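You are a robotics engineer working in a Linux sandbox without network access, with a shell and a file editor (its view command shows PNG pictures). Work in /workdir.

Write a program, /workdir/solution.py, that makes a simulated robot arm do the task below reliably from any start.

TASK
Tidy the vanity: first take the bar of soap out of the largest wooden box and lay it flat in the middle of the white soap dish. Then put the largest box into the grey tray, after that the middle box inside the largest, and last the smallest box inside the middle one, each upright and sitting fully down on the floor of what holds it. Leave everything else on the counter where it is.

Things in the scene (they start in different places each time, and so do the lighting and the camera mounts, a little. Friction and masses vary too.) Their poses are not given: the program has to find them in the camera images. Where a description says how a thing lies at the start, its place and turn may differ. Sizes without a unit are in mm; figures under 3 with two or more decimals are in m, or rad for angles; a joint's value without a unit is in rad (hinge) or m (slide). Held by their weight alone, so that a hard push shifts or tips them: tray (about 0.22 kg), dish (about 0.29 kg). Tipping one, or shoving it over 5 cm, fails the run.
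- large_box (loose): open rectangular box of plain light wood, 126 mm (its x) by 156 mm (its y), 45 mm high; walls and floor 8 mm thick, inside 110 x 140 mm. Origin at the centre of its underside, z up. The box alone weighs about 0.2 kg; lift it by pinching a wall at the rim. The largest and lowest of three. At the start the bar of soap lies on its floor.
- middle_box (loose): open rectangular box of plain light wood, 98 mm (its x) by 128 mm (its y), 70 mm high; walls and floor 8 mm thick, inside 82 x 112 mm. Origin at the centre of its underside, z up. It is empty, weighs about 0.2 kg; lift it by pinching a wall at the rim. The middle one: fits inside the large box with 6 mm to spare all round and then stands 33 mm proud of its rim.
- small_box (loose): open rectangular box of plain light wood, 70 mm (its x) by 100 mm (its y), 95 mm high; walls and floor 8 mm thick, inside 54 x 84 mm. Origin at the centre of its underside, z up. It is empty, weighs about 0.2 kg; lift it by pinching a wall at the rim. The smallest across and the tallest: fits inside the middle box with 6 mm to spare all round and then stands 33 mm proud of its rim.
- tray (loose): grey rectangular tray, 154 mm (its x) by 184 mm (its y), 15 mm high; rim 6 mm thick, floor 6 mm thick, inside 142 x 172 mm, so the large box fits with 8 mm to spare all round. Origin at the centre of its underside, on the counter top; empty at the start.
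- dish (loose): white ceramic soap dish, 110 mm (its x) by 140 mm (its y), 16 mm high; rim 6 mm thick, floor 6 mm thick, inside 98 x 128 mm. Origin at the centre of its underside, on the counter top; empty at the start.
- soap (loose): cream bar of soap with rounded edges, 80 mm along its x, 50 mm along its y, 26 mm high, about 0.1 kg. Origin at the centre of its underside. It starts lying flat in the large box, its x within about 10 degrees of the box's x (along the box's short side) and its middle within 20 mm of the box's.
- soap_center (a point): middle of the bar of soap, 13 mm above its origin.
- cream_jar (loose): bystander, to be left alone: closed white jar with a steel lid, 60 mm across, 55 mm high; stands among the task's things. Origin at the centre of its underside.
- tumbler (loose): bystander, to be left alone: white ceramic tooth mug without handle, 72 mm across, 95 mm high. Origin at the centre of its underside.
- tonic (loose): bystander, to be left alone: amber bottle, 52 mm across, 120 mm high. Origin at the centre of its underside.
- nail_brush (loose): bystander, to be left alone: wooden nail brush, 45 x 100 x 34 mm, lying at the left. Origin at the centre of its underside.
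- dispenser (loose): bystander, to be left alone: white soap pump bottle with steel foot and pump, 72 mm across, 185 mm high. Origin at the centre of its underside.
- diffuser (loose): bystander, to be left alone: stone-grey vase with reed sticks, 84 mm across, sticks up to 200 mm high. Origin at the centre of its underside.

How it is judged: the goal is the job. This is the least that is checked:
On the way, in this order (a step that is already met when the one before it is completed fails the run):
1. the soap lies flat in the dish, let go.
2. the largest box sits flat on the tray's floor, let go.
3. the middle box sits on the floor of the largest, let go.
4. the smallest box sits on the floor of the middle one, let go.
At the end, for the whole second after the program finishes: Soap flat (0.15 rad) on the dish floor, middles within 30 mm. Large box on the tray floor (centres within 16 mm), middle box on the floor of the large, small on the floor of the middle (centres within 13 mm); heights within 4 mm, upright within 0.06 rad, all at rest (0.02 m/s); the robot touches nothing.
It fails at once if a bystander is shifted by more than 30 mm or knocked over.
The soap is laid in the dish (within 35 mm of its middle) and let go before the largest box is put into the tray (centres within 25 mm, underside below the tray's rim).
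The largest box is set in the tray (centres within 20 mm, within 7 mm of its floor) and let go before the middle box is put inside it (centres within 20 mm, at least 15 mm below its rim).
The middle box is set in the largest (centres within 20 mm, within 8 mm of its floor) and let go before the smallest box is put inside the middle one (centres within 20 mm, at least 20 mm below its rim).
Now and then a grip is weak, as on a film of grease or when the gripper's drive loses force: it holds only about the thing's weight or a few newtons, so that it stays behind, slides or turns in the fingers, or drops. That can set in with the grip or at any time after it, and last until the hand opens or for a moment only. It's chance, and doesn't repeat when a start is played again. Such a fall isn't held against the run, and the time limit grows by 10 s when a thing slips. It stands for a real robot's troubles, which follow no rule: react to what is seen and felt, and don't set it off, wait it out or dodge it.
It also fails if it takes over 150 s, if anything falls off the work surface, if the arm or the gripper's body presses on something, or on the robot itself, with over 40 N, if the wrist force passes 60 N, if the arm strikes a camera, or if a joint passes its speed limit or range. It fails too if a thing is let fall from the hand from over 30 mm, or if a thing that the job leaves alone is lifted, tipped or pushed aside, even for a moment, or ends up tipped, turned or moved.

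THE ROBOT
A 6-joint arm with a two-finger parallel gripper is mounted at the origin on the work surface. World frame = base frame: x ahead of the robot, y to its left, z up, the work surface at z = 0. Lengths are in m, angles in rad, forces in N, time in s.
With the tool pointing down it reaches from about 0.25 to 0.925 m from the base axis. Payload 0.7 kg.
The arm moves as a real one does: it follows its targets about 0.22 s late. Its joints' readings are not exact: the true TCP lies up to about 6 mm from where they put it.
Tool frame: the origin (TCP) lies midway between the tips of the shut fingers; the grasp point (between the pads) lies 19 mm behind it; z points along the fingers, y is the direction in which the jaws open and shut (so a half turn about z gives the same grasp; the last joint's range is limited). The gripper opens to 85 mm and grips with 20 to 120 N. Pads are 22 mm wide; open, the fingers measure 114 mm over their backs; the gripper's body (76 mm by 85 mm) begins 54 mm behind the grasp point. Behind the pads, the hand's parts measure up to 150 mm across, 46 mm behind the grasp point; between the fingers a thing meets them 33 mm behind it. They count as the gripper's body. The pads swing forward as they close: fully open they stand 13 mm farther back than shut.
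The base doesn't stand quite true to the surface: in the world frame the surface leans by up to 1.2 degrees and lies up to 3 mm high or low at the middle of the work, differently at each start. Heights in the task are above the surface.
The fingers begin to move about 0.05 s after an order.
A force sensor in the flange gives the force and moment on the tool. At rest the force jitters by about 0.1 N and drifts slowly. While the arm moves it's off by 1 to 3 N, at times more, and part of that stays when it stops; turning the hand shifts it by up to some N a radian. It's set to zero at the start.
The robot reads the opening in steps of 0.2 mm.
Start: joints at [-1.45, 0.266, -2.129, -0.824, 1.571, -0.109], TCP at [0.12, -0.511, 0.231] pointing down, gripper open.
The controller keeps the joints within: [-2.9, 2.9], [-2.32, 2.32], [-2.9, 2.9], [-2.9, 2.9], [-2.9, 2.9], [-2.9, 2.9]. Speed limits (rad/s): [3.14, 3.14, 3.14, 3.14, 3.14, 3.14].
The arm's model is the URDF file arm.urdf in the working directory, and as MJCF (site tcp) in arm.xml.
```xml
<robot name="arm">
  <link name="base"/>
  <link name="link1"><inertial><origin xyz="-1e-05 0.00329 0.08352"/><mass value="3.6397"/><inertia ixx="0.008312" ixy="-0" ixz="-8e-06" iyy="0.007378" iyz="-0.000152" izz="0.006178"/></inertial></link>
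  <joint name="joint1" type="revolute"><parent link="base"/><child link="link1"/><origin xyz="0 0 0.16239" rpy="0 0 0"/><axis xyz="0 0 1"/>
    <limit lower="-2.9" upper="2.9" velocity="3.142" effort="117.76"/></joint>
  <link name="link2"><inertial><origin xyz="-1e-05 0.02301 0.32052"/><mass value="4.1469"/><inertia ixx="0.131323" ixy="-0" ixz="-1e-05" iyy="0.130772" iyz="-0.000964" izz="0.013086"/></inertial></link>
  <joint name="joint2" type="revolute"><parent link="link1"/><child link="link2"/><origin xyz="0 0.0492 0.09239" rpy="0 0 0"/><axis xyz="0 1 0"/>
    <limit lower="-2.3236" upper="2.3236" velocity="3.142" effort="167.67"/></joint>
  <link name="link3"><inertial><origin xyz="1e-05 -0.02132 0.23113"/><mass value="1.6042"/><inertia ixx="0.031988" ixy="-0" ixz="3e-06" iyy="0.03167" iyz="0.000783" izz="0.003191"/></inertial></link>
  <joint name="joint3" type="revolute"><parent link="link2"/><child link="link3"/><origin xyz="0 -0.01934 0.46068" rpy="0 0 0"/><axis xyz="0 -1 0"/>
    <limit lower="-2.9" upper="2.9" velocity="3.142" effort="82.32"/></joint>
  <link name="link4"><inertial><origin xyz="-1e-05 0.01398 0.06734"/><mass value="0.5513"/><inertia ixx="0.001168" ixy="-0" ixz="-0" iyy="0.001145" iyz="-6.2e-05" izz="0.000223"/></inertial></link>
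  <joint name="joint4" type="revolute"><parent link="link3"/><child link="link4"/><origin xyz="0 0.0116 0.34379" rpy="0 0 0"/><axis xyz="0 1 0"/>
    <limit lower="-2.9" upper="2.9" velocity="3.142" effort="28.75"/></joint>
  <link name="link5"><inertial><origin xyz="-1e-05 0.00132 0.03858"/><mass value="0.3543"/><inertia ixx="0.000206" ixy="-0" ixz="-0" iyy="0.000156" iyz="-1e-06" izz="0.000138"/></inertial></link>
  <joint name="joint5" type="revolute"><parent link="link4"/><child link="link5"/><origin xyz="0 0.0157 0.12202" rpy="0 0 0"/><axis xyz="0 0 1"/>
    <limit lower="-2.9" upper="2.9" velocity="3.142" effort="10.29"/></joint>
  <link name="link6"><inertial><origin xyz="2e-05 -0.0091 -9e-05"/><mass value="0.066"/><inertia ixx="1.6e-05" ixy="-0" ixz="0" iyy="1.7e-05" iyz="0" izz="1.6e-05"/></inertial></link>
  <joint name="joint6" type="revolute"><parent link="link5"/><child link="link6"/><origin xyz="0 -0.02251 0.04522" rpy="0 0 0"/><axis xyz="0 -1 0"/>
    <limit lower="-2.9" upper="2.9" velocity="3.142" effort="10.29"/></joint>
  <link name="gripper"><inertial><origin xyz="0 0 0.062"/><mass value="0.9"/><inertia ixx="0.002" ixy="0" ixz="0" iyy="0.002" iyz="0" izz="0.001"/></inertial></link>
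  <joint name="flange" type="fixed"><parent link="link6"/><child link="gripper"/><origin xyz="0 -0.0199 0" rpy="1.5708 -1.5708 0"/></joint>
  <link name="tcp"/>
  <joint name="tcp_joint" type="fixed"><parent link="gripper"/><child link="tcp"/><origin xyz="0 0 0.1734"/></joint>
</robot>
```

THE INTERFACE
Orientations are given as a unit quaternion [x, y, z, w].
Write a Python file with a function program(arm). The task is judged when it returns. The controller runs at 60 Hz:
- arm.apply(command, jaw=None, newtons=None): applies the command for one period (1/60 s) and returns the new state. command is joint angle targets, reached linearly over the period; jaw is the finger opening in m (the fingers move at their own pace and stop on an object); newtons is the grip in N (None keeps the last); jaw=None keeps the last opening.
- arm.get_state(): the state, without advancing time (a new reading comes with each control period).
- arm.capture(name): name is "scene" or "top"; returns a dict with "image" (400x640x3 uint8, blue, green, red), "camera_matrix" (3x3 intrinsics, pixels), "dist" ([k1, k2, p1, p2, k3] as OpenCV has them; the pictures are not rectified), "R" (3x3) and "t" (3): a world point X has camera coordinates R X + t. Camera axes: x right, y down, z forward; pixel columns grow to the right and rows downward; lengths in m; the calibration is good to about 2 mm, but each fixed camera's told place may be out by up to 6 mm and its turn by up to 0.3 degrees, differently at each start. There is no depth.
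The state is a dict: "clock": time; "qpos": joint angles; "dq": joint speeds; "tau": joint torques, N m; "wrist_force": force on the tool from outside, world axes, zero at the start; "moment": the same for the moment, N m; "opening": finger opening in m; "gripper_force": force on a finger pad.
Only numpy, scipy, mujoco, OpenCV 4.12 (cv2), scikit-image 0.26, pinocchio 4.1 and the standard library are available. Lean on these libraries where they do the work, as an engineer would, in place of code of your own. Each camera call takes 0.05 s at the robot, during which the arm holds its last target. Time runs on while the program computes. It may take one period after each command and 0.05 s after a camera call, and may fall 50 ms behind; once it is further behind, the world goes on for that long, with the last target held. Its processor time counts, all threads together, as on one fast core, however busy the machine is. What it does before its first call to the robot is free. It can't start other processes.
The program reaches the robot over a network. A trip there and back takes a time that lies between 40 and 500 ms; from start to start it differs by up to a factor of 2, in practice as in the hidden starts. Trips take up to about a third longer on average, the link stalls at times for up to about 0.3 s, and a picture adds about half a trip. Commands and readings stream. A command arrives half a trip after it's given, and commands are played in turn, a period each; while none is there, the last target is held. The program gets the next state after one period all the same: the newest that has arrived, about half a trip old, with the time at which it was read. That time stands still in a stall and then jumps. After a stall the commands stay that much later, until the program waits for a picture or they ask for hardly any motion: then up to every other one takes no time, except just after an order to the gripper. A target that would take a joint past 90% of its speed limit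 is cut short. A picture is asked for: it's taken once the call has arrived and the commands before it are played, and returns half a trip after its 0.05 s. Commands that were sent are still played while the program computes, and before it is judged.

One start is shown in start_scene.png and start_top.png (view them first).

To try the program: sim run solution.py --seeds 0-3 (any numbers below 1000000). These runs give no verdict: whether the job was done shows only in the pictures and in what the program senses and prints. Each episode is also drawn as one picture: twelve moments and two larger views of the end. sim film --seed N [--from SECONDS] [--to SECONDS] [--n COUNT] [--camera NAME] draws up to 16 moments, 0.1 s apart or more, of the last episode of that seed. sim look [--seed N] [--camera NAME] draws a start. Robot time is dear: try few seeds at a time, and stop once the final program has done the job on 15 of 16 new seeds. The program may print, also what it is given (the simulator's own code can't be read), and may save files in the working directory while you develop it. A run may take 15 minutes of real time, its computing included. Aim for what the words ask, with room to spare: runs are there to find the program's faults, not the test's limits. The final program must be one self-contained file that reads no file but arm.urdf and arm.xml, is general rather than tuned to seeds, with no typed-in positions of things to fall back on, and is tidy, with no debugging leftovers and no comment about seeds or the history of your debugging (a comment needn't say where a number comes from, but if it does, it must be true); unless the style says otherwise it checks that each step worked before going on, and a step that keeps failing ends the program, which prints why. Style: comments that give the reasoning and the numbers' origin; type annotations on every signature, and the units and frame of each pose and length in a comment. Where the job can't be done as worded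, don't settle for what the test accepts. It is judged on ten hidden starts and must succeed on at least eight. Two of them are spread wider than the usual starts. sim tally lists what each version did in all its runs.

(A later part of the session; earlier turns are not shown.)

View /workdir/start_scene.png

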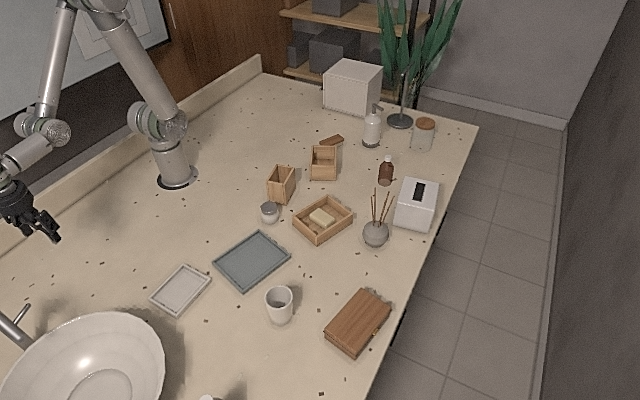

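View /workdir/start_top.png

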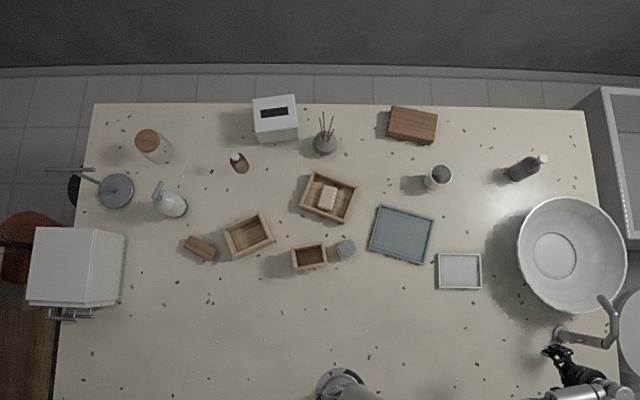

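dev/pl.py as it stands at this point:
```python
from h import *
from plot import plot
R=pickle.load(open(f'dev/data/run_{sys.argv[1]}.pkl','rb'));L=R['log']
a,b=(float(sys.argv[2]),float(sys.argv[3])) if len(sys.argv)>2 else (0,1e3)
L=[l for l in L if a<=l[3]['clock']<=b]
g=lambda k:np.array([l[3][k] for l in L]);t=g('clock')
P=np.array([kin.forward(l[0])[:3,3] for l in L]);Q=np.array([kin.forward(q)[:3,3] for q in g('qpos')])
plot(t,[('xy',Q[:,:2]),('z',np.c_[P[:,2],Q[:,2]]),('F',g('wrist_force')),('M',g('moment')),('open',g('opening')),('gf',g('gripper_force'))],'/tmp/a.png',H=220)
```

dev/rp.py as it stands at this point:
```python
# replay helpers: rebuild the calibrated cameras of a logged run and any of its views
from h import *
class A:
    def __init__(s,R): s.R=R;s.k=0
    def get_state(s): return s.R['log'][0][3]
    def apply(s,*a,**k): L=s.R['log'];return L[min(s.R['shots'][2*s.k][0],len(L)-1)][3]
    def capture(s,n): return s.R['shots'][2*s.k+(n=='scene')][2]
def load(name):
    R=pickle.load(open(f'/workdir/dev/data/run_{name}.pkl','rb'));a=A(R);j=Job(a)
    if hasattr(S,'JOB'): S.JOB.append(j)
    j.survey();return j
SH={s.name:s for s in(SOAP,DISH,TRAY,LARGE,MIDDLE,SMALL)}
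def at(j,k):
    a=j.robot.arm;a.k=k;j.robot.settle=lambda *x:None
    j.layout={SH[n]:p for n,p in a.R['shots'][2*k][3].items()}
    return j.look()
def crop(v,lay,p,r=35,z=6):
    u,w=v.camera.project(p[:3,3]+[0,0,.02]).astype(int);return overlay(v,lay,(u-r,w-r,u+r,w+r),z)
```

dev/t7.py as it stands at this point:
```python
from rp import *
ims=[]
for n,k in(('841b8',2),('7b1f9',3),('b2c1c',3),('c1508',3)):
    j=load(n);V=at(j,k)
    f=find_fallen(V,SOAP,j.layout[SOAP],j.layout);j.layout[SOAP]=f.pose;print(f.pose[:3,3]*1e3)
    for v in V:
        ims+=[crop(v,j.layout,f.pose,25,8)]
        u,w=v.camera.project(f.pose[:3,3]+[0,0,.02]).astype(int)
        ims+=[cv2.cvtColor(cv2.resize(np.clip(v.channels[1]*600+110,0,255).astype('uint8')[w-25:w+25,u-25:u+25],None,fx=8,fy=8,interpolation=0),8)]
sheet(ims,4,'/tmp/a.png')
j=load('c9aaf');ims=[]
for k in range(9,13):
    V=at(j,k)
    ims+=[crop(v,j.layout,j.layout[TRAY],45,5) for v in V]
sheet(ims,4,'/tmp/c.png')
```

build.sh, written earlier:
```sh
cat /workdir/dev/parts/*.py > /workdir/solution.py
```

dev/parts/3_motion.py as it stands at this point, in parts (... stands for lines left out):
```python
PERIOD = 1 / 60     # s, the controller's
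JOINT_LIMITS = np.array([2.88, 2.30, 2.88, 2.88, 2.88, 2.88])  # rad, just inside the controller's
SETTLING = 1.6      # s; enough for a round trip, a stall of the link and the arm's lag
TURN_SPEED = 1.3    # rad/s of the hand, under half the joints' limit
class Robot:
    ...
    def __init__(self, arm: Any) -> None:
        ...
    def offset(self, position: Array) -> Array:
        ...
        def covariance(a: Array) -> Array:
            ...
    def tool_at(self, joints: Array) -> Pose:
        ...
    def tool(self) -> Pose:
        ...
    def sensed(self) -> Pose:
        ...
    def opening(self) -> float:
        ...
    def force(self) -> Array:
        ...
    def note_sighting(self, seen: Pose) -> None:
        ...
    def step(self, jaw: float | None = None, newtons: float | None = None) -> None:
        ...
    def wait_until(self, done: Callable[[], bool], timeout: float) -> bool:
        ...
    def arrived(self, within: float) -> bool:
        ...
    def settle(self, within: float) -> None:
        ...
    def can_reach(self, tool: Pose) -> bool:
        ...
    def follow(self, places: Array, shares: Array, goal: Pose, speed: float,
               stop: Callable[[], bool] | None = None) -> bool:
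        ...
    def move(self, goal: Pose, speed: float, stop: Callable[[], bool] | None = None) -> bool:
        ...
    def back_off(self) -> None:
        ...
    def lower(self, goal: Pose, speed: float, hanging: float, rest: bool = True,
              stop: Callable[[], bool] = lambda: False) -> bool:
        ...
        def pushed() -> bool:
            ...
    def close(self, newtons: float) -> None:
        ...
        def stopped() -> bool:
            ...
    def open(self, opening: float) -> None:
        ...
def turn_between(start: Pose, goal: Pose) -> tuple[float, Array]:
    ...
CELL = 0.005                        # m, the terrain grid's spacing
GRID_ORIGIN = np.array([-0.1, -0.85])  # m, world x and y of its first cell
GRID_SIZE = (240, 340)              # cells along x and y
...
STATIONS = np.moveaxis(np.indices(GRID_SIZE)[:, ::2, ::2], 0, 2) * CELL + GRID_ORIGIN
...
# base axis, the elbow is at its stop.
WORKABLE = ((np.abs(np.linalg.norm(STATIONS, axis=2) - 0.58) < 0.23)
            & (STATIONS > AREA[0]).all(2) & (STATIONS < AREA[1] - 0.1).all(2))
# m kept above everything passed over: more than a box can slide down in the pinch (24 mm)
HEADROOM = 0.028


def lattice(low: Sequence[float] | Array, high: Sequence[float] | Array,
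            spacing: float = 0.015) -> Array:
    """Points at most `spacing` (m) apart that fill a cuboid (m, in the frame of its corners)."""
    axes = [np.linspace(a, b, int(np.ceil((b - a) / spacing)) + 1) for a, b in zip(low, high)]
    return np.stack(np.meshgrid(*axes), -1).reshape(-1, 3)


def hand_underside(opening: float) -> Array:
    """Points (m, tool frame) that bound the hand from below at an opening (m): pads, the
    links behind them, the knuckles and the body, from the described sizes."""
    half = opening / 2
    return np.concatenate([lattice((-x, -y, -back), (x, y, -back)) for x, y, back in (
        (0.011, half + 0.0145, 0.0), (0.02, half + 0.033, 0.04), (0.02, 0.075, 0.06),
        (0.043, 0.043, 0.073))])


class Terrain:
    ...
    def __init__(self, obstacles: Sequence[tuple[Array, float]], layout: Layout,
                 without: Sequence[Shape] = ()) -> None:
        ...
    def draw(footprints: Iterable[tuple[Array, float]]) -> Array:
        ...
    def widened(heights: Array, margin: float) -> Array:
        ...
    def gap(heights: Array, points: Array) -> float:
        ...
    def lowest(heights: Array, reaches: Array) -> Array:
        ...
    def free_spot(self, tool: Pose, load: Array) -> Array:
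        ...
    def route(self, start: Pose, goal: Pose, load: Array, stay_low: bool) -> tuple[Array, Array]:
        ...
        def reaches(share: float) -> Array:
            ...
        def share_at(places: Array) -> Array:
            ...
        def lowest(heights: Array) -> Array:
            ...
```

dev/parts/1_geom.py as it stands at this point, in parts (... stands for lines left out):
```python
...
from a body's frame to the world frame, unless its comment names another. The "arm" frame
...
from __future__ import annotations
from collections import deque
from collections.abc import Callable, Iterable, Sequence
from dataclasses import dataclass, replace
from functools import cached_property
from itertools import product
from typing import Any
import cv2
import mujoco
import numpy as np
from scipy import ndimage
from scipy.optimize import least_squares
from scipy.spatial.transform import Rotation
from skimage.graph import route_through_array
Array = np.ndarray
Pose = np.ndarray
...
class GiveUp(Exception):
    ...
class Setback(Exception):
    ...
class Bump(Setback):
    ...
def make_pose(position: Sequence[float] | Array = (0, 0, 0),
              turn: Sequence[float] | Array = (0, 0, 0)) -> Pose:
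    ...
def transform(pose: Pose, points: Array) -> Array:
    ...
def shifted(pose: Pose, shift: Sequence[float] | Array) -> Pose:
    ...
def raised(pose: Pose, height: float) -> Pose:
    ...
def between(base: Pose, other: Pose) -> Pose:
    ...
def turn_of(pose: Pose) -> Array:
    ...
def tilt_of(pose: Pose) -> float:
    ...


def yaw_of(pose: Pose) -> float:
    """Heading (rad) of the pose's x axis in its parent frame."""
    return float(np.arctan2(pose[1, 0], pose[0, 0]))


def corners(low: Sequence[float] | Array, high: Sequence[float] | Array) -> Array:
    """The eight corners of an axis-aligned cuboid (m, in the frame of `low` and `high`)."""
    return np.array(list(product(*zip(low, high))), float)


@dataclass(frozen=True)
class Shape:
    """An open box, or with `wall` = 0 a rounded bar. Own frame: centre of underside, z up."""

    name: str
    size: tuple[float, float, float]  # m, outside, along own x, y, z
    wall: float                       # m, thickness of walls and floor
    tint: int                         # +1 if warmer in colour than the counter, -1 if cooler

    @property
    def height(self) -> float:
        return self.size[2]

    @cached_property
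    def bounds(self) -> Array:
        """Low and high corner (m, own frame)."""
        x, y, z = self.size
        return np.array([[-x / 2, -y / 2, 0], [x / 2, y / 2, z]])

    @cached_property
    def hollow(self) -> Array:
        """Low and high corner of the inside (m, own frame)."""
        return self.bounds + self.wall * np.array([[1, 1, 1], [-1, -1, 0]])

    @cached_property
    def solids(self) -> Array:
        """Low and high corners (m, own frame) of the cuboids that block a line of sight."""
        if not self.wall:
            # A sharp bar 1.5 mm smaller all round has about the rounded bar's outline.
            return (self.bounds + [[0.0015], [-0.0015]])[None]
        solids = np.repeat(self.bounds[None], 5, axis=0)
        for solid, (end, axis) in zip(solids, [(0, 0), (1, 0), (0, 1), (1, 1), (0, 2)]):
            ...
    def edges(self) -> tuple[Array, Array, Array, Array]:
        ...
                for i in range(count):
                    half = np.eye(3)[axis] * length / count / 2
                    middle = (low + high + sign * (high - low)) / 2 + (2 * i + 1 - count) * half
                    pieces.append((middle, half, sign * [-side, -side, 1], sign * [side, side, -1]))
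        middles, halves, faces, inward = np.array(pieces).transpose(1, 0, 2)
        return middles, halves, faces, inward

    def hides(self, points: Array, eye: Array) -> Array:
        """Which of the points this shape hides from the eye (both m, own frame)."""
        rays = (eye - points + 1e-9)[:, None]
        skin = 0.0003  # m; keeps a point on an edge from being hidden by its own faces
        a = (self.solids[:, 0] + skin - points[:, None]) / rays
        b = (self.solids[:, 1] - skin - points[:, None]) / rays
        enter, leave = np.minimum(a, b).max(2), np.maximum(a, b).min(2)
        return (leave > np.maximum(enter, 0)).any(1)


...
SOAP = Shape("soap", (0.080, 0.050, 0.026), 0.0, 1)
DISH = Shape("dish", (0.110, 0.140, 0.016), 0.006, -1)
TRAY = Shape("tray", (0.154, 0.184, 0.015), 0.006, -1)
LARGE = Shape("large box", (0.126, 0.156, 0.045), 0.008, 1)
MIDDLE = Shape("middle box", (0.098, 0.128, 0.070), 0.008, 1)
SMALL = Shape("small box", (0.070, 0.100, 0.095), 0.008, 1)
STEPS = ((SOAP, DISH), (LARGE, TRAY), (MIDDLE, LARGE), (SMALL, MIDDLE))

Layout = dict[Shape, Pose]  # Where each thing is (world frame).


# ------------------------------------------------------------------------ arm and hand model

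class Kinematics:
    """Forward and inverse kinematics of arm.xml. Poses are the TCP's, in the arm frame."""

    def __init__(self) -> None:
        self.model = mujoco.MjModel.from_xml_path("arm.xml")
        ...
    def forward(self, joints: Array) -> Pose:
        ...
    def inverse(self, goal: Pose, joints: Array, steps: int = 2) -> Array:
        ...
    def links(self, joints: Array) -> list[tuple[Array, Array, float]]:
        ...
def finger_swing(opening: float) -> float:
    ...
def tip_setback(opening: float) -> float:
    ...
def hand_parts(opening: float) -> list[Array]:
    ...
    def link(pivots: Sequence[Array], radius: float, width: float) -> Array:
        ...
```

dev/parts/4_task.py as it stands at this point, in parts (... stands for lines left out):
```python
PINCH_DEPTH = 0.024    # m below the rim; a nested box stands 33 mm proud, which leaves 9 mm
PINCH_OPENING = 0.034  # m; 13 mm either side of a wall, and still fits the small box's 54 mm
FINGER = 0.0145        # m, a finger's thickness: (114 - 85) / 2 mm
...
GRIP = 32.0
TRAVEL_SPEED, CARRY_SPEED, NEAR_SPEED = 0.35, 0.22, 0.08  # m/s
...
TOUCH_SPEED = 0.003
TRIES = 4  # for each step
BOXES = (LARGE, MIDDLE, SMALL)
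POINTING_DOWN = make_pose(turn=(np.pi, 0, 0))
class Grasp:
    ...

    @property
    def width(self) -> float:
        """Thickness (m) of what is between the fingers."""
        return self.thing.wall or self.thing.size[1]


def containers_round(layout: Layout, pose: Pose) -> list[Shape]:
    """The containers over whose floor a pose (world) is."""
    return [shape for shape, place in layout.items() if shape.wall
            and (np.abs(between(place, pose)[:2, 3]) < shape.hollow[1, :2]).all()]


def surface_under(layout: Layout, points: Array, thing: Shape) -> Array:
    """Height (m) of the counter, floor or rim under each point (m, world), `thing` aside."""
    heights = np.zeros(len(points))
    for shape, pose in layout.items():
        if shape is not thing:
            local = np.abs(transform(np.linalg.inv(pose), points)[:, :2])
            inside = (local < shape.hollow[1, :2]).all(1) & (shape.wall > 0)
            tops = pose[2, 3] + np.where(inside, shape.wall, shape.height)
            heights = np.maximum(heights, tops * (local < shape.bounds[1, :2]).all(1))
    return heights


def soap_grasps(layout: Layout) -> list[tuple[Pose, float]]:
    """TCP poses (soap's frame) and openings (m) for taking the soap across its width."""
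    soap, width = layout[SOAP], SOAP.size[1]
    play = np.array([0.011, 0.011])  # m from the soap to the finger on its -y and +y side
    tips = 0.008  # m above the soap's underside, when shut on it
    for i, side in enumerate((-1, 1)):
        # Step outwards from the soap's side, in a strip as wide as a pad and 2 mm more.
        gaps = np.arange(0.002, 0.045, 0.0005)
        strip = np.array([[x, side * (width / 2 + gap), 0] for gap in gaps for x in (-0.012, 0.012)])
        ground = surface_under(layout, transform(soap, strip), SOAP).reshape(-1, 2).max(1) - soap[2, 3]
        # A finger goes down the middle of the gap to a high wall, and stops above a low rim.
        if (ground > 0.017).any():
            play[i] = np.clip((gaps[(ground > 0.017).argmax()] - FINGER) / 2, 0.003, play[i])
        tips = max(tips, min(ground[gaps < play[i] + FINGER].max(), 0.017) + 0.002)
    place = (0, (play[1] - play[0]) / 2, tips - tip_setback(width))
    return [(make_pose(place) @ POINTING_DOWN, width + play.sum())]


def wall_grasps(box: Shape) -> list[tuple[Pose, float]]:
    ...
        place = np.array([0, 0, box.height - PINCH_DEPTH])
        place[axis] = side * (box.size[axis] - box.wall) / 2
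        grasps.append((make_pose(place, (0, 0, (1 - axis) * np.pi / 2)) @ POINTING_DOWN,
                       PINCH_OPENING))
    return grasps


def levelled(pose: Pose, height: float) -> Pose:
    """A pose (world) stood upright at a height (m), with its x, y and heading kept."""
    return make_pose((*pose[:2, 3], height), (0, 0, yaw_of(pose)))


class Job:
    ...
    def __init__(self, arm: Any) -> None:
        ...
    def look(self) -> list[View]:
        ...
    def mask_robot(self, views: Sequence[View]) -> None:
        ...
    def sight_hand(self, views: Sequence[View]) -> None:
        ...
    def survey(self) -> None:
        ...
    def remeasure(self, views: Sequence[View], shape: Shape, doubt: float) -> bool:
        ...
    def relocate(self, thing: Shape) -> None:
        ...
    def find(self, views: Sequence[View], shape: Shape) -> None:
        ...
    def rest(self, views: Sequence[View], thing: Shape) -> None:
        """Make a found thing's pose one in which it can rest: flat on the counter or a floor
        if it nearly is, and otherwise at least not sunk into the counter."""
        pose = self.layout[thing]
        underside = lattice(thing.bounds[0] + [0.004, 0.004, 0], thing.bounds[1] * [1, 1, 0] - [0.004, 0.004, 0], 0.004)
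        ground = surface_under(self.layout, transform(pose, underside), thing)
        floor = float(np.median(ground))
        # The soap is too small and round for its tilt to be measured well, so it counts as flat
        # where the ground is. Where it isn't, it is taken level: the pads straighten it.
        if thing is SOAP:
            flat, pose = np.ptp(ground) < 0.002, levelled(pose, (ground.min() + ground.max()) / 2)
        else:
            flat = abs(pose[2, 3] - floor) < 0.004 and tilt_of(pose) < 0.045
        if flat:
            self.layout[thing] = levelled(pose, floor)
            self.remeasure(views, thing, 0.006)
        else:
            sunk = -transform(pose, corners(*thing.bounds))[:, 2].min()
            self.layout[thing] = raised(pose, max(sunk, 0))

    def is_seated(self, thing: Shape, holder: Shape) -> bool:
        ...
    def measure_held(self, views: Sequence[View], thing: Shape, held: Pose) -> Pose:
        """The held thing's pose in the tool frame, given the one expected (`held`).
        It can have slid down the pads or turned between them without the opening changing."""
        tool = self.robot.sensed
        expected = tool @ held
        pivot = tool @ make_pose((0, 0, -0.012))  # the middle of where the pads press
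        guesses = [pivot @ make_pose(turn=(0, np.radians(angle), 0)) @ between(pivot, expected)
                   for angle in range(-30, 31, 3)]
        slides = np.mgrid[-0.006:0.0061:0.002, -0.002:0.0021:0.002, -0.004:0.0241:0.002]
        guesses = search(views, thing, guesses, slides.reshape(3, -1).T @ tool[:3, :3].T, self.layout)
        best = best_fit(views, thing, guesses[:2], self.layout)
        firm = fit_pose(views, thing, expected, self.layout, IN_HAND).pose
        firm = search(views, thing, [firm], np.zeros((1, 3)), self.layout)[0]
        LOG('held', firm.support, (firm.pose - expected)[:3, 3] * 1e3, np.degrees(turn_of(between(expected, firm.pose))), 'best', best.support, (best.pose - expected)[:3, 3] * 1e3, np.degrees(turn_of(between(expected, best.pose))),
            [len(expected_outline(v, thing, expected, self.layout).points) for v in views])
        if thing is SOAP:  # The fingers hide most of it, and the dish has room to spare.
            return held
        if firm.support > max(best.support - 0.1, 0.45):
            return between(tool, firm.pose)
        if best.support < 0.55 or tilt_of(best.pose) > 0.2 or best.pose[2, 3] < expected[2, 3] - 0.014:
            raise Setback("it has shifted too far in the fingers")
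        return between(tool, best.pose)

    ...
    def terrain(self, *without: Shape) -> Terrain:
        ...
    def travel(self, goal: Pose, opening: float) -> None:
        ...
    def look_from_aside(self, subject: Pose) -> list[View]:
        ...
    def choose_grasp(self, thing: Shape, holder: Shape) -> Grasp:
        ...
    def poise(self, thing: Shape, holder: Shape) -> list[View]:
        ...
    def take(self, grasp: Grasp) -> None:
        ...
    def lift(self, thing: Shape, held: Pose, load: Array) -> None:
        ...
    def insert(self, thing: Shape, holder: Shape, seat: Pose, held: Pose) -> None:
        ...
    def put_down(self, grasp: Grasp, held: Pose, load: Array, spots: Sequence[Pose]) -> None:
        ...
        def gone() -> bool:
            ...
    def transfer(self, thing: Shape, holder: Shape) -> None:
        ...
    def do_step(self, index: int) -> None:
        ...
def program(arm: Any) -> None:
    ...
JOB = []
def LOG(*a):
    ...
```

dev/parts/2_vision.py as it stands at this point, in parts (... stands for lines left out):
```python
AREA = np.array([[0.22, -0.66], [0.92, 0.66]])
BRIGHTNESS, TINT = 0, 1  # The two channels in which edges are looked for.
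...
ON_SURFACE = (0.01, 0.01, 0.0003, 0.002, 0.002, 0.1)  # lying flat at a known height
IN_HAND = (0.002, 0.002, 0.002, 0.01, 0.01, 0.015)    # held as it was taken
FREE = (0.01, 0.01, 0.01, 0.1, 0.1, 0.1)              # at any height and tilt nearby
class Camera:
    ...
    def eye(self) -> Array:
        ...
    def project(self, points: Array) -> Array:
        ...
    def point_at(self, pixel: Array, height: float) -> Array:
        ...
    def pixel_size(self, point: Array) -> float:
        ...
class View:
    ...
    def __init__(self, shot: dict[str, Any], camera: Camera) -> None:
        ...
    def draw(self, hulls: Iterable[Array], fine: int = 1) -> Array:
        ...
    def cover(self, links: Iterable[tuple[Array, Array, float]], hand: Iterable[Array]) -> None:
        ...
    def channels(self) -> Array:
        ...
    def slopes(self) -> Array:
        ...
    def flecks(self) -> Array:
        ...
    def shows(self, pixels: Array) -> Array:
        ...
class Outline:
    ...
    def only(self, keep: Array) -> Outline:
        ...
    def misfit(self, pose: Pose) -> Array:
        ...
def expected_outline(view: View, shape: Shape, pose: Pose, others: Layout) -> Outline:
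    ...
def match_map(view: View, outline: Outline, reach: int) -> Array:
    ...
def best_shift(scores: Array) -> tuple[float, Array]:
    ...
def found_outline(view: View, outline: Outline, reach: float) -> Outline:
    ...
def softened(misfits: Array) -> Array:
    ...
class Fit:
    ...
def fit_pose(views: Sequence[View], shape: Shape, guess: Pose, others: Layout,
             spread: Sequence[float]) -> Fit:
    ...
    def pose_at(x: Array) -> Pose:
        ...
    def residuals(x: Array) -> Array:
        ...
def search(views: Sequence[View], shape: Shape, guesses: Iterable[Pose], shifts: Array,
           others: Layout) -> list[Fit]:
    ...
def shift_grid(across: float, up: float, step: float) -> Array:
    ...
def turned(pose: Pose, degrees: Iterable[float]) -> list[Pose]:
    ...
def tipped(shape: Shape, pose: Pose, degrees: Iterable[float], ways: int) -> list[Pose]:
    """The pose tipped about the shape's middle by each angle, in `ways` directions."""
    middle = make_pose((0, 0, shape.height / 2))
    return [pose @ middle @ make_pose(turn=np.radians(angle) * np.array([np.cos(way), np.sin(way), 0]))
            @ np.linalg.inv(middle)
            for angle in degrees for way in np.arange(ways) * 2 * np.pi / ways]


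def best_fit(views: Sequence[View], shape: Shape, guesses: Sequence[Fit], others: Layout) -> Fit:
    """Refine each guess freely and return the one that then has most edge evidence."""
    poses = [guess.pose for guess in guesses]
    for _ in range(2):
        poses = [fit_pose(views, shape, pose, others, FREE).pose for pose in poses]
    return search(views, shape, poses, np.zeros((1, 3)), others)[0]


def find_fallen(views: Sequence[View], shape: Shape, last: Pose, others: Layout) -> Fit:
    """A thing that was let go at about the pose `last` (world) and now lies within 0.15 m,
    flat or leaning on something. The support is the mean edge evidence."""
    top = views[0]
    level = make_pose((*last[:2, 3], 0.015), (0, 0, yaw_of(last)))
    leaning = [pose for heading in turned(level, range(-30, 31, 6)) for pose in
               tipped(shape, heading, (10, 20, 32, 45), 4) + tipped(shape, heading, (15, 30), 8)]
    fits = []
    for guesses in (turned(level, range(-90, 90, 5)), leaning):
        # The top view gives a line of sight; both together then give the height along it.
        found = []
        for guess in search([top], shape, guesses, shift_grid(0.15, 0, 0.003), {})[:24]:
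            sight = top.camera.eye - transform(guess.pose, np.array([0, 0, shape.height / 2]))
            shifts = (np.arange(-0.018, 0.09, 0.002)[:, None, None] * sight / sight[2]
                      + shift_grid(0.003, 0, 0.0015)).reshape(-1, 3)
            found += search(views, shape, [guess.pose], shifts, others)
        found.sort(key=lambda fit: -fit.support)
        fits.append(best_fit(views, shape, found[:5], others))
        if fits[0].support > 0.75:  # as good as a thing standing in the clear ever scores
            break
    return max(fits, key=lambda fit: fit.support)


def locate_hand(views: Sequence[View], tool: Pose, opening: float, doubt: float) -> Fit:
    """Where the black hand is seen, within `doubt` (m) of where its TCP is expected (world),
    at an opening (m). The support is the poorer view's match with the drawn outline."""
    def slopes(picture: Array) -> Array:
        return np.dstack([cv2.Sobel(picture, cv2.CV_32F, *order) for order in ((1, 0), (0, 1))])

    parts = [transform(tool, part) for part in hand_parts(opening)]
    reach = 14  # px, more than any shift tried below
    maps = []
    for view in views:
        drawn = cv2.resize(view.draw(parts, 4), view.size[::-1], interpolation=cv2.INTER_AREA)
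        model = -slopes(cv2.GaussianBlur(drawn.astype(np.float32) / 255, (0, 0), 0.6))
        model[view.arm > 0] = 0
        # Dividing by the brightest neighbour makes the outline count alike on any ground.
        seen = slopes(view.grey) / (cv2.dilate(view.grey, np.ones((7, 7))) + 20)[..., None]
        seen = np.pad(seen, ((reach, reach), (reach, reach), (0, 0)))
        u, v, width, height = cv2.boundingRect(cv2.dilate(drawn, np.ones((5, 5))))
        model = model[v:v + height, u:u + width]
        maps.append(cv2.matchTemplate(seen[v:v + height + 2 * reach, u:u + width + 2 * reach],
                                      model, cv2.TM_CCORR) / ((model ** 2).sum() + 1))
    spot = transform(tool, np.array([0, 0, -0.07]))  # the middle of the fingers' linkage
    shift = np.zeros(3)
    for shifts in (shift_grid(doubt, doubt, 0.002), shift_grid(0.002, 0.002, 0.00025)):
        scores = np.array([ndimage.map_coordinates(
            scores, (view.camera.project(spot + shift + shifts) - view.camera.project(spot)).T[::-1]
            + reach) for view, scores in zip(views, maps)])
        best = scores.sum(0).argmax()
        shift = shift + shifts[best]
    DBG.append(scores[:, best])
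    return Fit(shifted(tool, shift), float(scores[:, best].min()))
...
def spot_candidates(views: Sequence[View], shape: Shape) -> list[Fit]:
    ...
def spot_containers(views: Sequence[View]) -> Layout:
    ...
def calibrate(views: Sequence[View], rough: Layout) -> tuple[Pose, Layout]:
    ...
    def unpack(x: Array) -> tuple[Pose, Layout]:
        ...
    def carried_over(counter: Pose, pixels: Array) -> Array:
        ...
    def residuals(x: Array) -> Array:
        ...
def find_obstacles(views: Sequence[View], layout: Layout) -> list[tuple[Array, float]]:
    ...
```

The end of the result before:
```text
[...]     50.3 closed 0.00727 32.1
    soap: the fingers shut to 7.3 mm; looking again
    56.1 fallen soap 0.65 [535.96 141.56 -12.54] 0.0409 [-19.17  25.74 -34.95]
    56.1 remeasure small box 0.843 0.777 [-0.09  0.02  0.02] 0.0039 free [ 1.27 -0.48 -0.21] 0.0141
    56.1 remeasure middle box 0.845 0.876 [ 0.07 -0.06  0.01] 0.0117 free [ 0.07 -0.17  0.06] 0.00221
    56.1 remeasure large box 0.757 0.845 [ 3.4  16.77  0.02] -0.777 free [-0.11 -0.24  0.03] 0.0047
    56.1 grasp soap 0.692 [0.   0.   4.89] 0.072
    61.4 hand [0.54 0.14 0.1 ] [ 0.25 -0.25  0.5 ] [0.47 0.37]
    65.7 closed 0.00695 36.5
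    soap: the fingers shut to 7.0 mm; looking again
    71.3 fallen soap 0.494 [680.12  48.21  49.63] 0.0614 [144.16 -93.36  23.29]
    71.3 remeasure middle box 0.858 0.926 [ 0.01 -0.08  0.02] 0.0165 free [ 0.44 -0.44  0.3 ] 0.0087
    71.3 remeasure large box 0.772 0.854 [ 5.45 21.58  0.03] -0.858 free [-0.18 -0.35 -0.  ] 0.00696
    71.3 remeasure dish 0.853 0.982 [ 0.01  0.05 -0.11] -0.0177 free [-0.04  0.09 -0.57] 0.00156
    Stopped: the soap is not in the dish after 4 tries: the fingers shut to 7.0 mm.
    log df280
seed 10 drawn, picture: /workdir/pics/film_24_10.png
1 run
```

```bash
cd /workdir; python dev/pl.py df280 11 24; cat > dev/t7.py <<'E'
from rp import *
j=load('df280');ims=[]
for k in (0,2,3,4):
    if k: V=at(j,k)
    else: j.robot.arm.k=0;V=j.look()
    ims+=[crop(v,j.layout,j.layout[LARGE],45,5) for v in V]
sheet(ims,4,'/tmp/c.png')
E
python dev/t7.py
```

View /tmp/c.png

View /tmp/a.png

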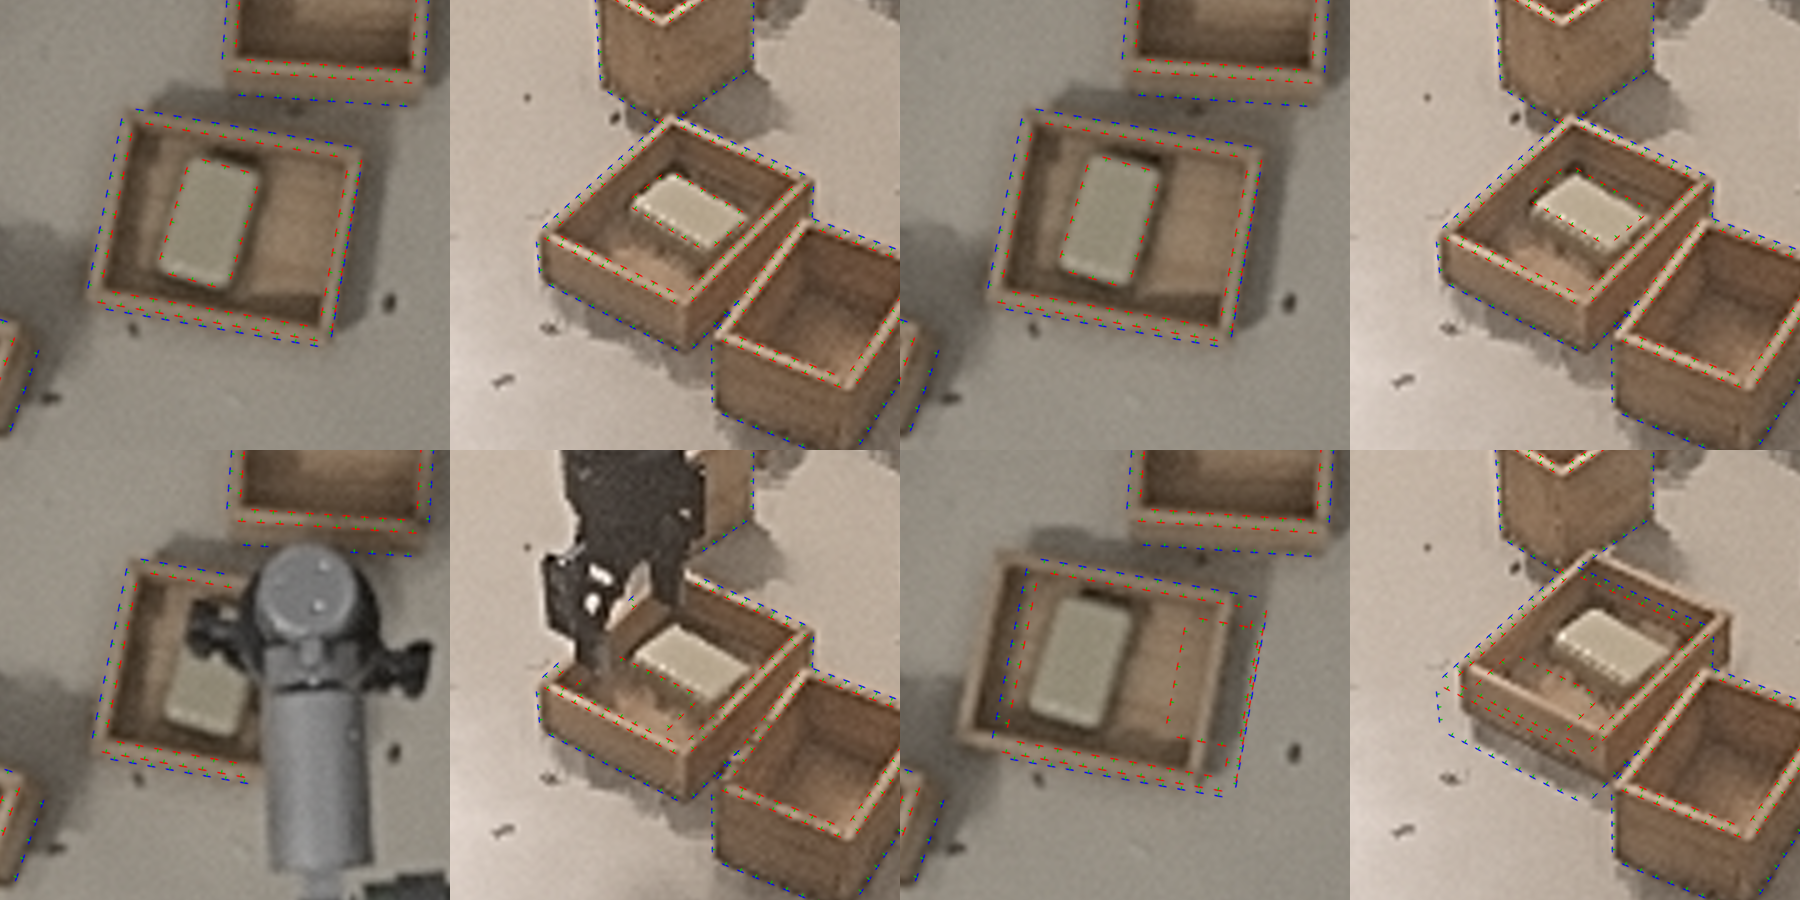

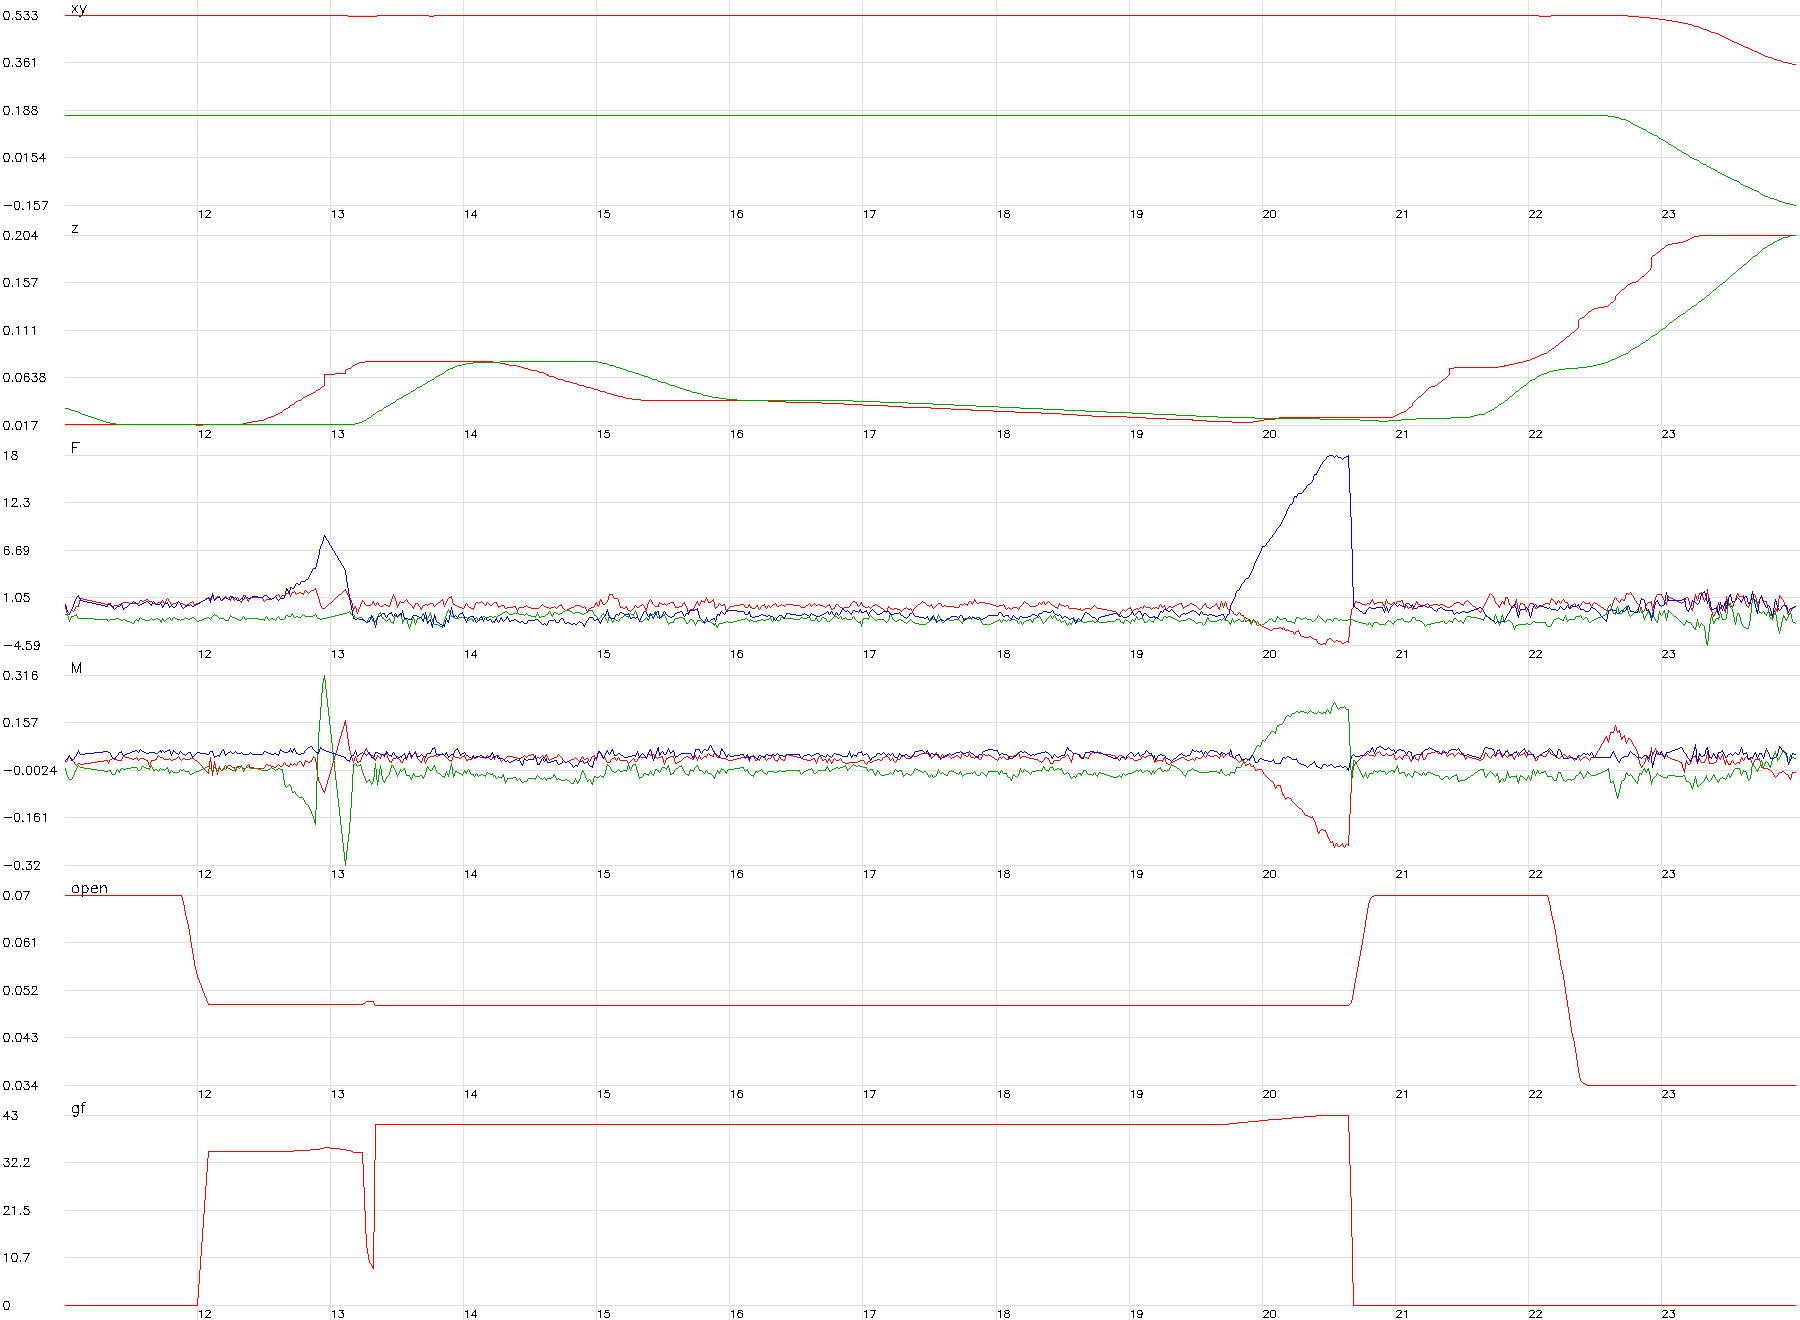

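```bash
cd /workdir; cat > dev/ed.py <<'E'
def sub(p,*pairs):
    s=open(p).read()
    for a,b in pairs:
        assert a in s,a
        s=s.replace(a,b)
    open(p,'w').write(s)
def between(p,a,b,new):
    s=open(p).read();i=s.index(a);j=s.index(b,i);open(p,'w').write(s[:i]+new+s[j:])
def cut(p,a,b):
    s=open(p).read();i=s.index(a);j=s.index(b,i);open(p,'w').write(s[:i]+s[j:]);return s[i:j]
G,V,M,T=['/workdir/dev/parts/'+n for n in('1_geom.py','2_vision.py','3_motion.py','4_task.py')]
E
cd dev; python - <<'E'
from ed import *
lat=cut(M,"def lattice","def hand_underside")
sub(G,("@dataclass(frozen=True)\nclass Shape",lat+"@dataclass(frozen=True)\nclass Shape"))
su=cut(T,"def surface_under","def soap_grasps")+cut(T,"def containers_round","def soap_grasps")
lv=cut(T,"def levelled","class Job")
sub(G,("def corners(",lv+"def corners("),
("Layout = dict[Shape, Pose]  # Where each thing is (world frame).\n\n\n","Layout = dict[Shape, Pose]  # Where each thing is (world frame).\n\n\n"+su),
("    def hides(self",'''    @cached_property
    def sole(self) -> Array:
        """Points (m, own frame) on the underside, close enough together not to miss a rim,
        and 4 mm in from its edges, which is about how well a fallen thing's place is known."""
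        corner = np.array([self.size[0] / 2 - 0.004, self.size[1] / 2 - 0.004, 0])
        return lattice(-corner, corner, 0.004)

    def hides(self'''))
sub(T,('''        underside = lattice(thing.bounds[0] + [0.004, 0.004, 0], thing.bounds[1] * [1, 1, 0] - [0.004, 0.004, 0], 0.004)
''',''),("transform(pose, underside)","transform(pose, thing.sole)"))
between(V,"def find_fallen","def locate_hand",'''def find_fallen(views: Sequence[View], shape: Shape, last: Pose, others: Layout) -> Fit:
    """A thing that was let go at about the pose `last` (world) and now lies within 0.15 m,
    flat or leaning on something. The support is the mean edge evidence."""
    def possible(fit: Fit) -> bool:
        """The soap has so few edges that part of a box can pass for it, but it can't lie
        inside a wall."""
        sole = transform(fit.pose, shape.sole)
        return shape is not SOAP or (surface_under(others, sole, shape) - sole[:, 2]).max() < 0.02

    top = views[0]
    level = levelled(last, 0.015)
    flat = turned(level, range(-90, 90, 5))
    leaning = [pose for heading in turned(level, range(-30, 31, 6)) for pose in
               tipped(shape, heading, (10, 20, 32, 45), 4) + tipped(shape, heading, (15, 30), 8)]
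    # Its outline looks different against wood, so that is tried as a background too.
    on_wood = {Shape("wood", (2.0, 2.0, 0.01), 0.0, 1): raised(level, -0.1)}
    best = Fit(last, 0.0)
    for guesses, background in ((flat, {}), (flat, on_wood), (leaning, {})):
        # The top view gives a line of sight; both together then give the height along it.
        found = []
        for guess in search([top], shape, guesses, shift_grid(0.15, 0, 0.003), background)[:24]:
            sight = top.camera.eye - transform(guess.pose, np.array([0, 0, shape.height / 2]))
            shifts = (np.arange(-0.018, 0.09, 0.002)[:, None, None] * sight / sight[2]
                      + shift_grid(0.003, 0, 0.0015)).reshape(-1, 3)
            found += filter(possible, search(views, shape, [guess.pose], shifts, others))
        found.sort(key=lambda fit: -fit.support)
        best = max([best, *filter(possible, refined(views, shape, found[:4], others))],
                   key=lambda fit: fit.support)
        if best.support > 0.78:  # A thing in plain view scores 0.75 to 0.95.
            break
    return best


''')
sub(V,("def best_fit(views: Sequence[View], shape: Shape, guesses: Sequence[Fit], others: Layout) -> Fit:\n    \"\"\"Refine each guess freely and return the one that then has most edge evidence.\"\"\"",
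"def refined(views: Sequence[View], shape: Shape, guesses: Sequence[Fit],\n            others: Layout) -> list[Fit]:\n    \"\"\"The guesses refined freely, best first. The support is the mean edge evidence.\"\"\""),
("    return search(views, shape, poses, np.zeros((1, 3)), others)[0]","    return search(views, shape, poses, np.zeros((1, 3)), others)"))
sub(T,("best_fit(views, thing, guesses[:2], self.layout)","refined(views, thing, guesses[:2], self.layout)[0]"))
E
cd ..; sh dev/build.sh; cat > dev/t9.py <<'E'
from rp import *
import glob
rng=np.random.default_rng(0);S.LOG=lambda *a:None
def test(tag,j,V,sh,true):
    last=shifted(true,(*rng.uniform(-.07,.07,2),.04))@make_pose(turn=(0,0,rng.uniform(-.3,.3)));keep=dict(j.layout);j.layout[sh]=last
    t=time.time();f=find_fallen(V,sh,last,j.layout);j.layout[sh]=f.pose;j.rest(V,sh);e=between(true,j.layout[sh]);j.layout=keep
    err=np.linalg.norm(e[:3,3])*1e3
    return f'{sh.name[:5]} {f.support:.2f} {err:4.1f}mm {time.time()-t:.1f}s'+(' BAD' if err>4 else '')
for f in sorted(glob.glob('dev/data/run_*.pkl')):
    n=f[-9:-4];j=load(n);V=j.look();o=[test(n,j,V,sh,j.layout[sh]) for sh in(SOAP,LARGE,MIDDLE,SMALL)]
    K=len(j.robot.arm.R['shots'])//2
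    if n not in('df280','841b8'):
        V=at(j,K-1)
        for sh in (SMALL,SOAP): j.remeasure(V,sh,.012);o.append(test(n,j,V,sh,j.layout[sh]))
    print(n,' | '.join(o))
for n,k,sh in(('df280',2,SOAP),('df280',4,SOAP),('841b8',2,SOAP),('3fd03',2,SOAP),('4e5b9',2,SOAP)):
    j=load(n);V=at(j,k);f=find_fallen(V,sh,j.layout[sh],j.layout);print(n,f.support,f.pose[:3,3]*1e3,tilt_of(f.pose))
E
OMP_NUM_THREADS=1 python dev/t9.py
```

```text
1d54c soap 0.95  0.3mm 0.6s | large 0.80  0.2mm 0.6s | middl 0.88  0.0mm 0.4s | small 0.86  0.1mm 0.4s | small 0.90  0.0mm 0.5s | soap 0.76  0.3mm 1.6s
3fd03 soap 0.93  0.0mm 0.6s | large 0.74  0.5mm 2.2s | middl 0.81  0.1mm 0.6s | small 0.79  0.3mm 0.5s | small 0.95  0.1mm 0.6s | soap 0.84  0.3mm 0.5s
45054 soap 0.94  0.0mm 0.8s | large 0.82  0.4mm 0.6s | middl 0.79  0.1mm 0.6s | small 0.80  0.1mm 0.5s | small 0.91  0.0mm 0.6s | soap 0.76  0.0mm 1.6s
4e5b9 soap 0.94  0.0mm 0.5s | large 0.89  0.1mm 0.3s | middl 0.86  0.0mm 0.6s | small 0.85  0.1mm 0.5s | small 0.85  0.0mm 0.5s | soap 0.83  0.1mm 0.4s
5cee3 soap 0.95  0.3mm 0.7s | large 0.85  0.2mm 0.4s | middl 0.90  0.2mm 0.5s | small 0.86  0.0mm 0.4s | small 0.94  0.0mm 0.3s | soap 0.79  5.9mm 0.5s BAD
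7b1f9 soap 0.91  0.1mm 0.8s | large 0.82  0.0mm 0.6s | middl 0.85  0.1mm 0.5s | small 0.87  0.1mm 0.5s | small 0.78  0.0mm 0.4s | soap 0.80  0.1mm 0.4s
841b8 soap 0.94  0.0mm 0.6s | large 0.80  0.1mm 0.4s | middl 0.65  0.1mm 1.4s | small 0.72  0.1mm 1.4s
b2c1c soap 0.96  0.0mm 0.5s | large 0.79  0.1mm 0.4s | middl 0.87  0.1mm 0.3s | small 0.83  0.0mm 0.3s | small 0.89  0.0mm 0.6s | soap 0.83  0.1mm 0.2s
c1508 soap 0.95  0.2mm 0.5s | large 0.89  0.1mm 0.4s | middl 0.93  0.1mm 0.4s | small 0.86  0.0mm 0.3s | small 0.89  0.0mm 0.4s | soap 0.84  0.2mm 0.4s
c9aaf soap 0.95  0.2mm 0.4s | large 0.89  0.3mm 0.3s | middl 0.77  0.2mm 1.5s | small 0.86  0.1mm 0.3s | small 0.92  0.0mm 0.3s | soap 0.80  0.4mm 0.3s
df280 soap 0.94  0.1mm 0.5s | large 0.81  0.2mm 0.4s | middl 0.84  0.1mm 0.3s | small 0.85  0.1mm 0.3s
df280 0.9380323621961806 [536.46 168.44   5.47] 0.09191236897516955
df280 0.9438469145033095 [541.03 190.86   5.21] 0.09222497414577827
841b8 0.5665032452550428 [ 509.23 -232.44   -0.14] 0.3538921977231284
3fd03 0.5691472086413153 [477.37 -46.41  -3.13] 0.21148278390333813
4e5b9 0.7366993644020774 [662.76 -19.6   13.11] 0.03823164913007858
```

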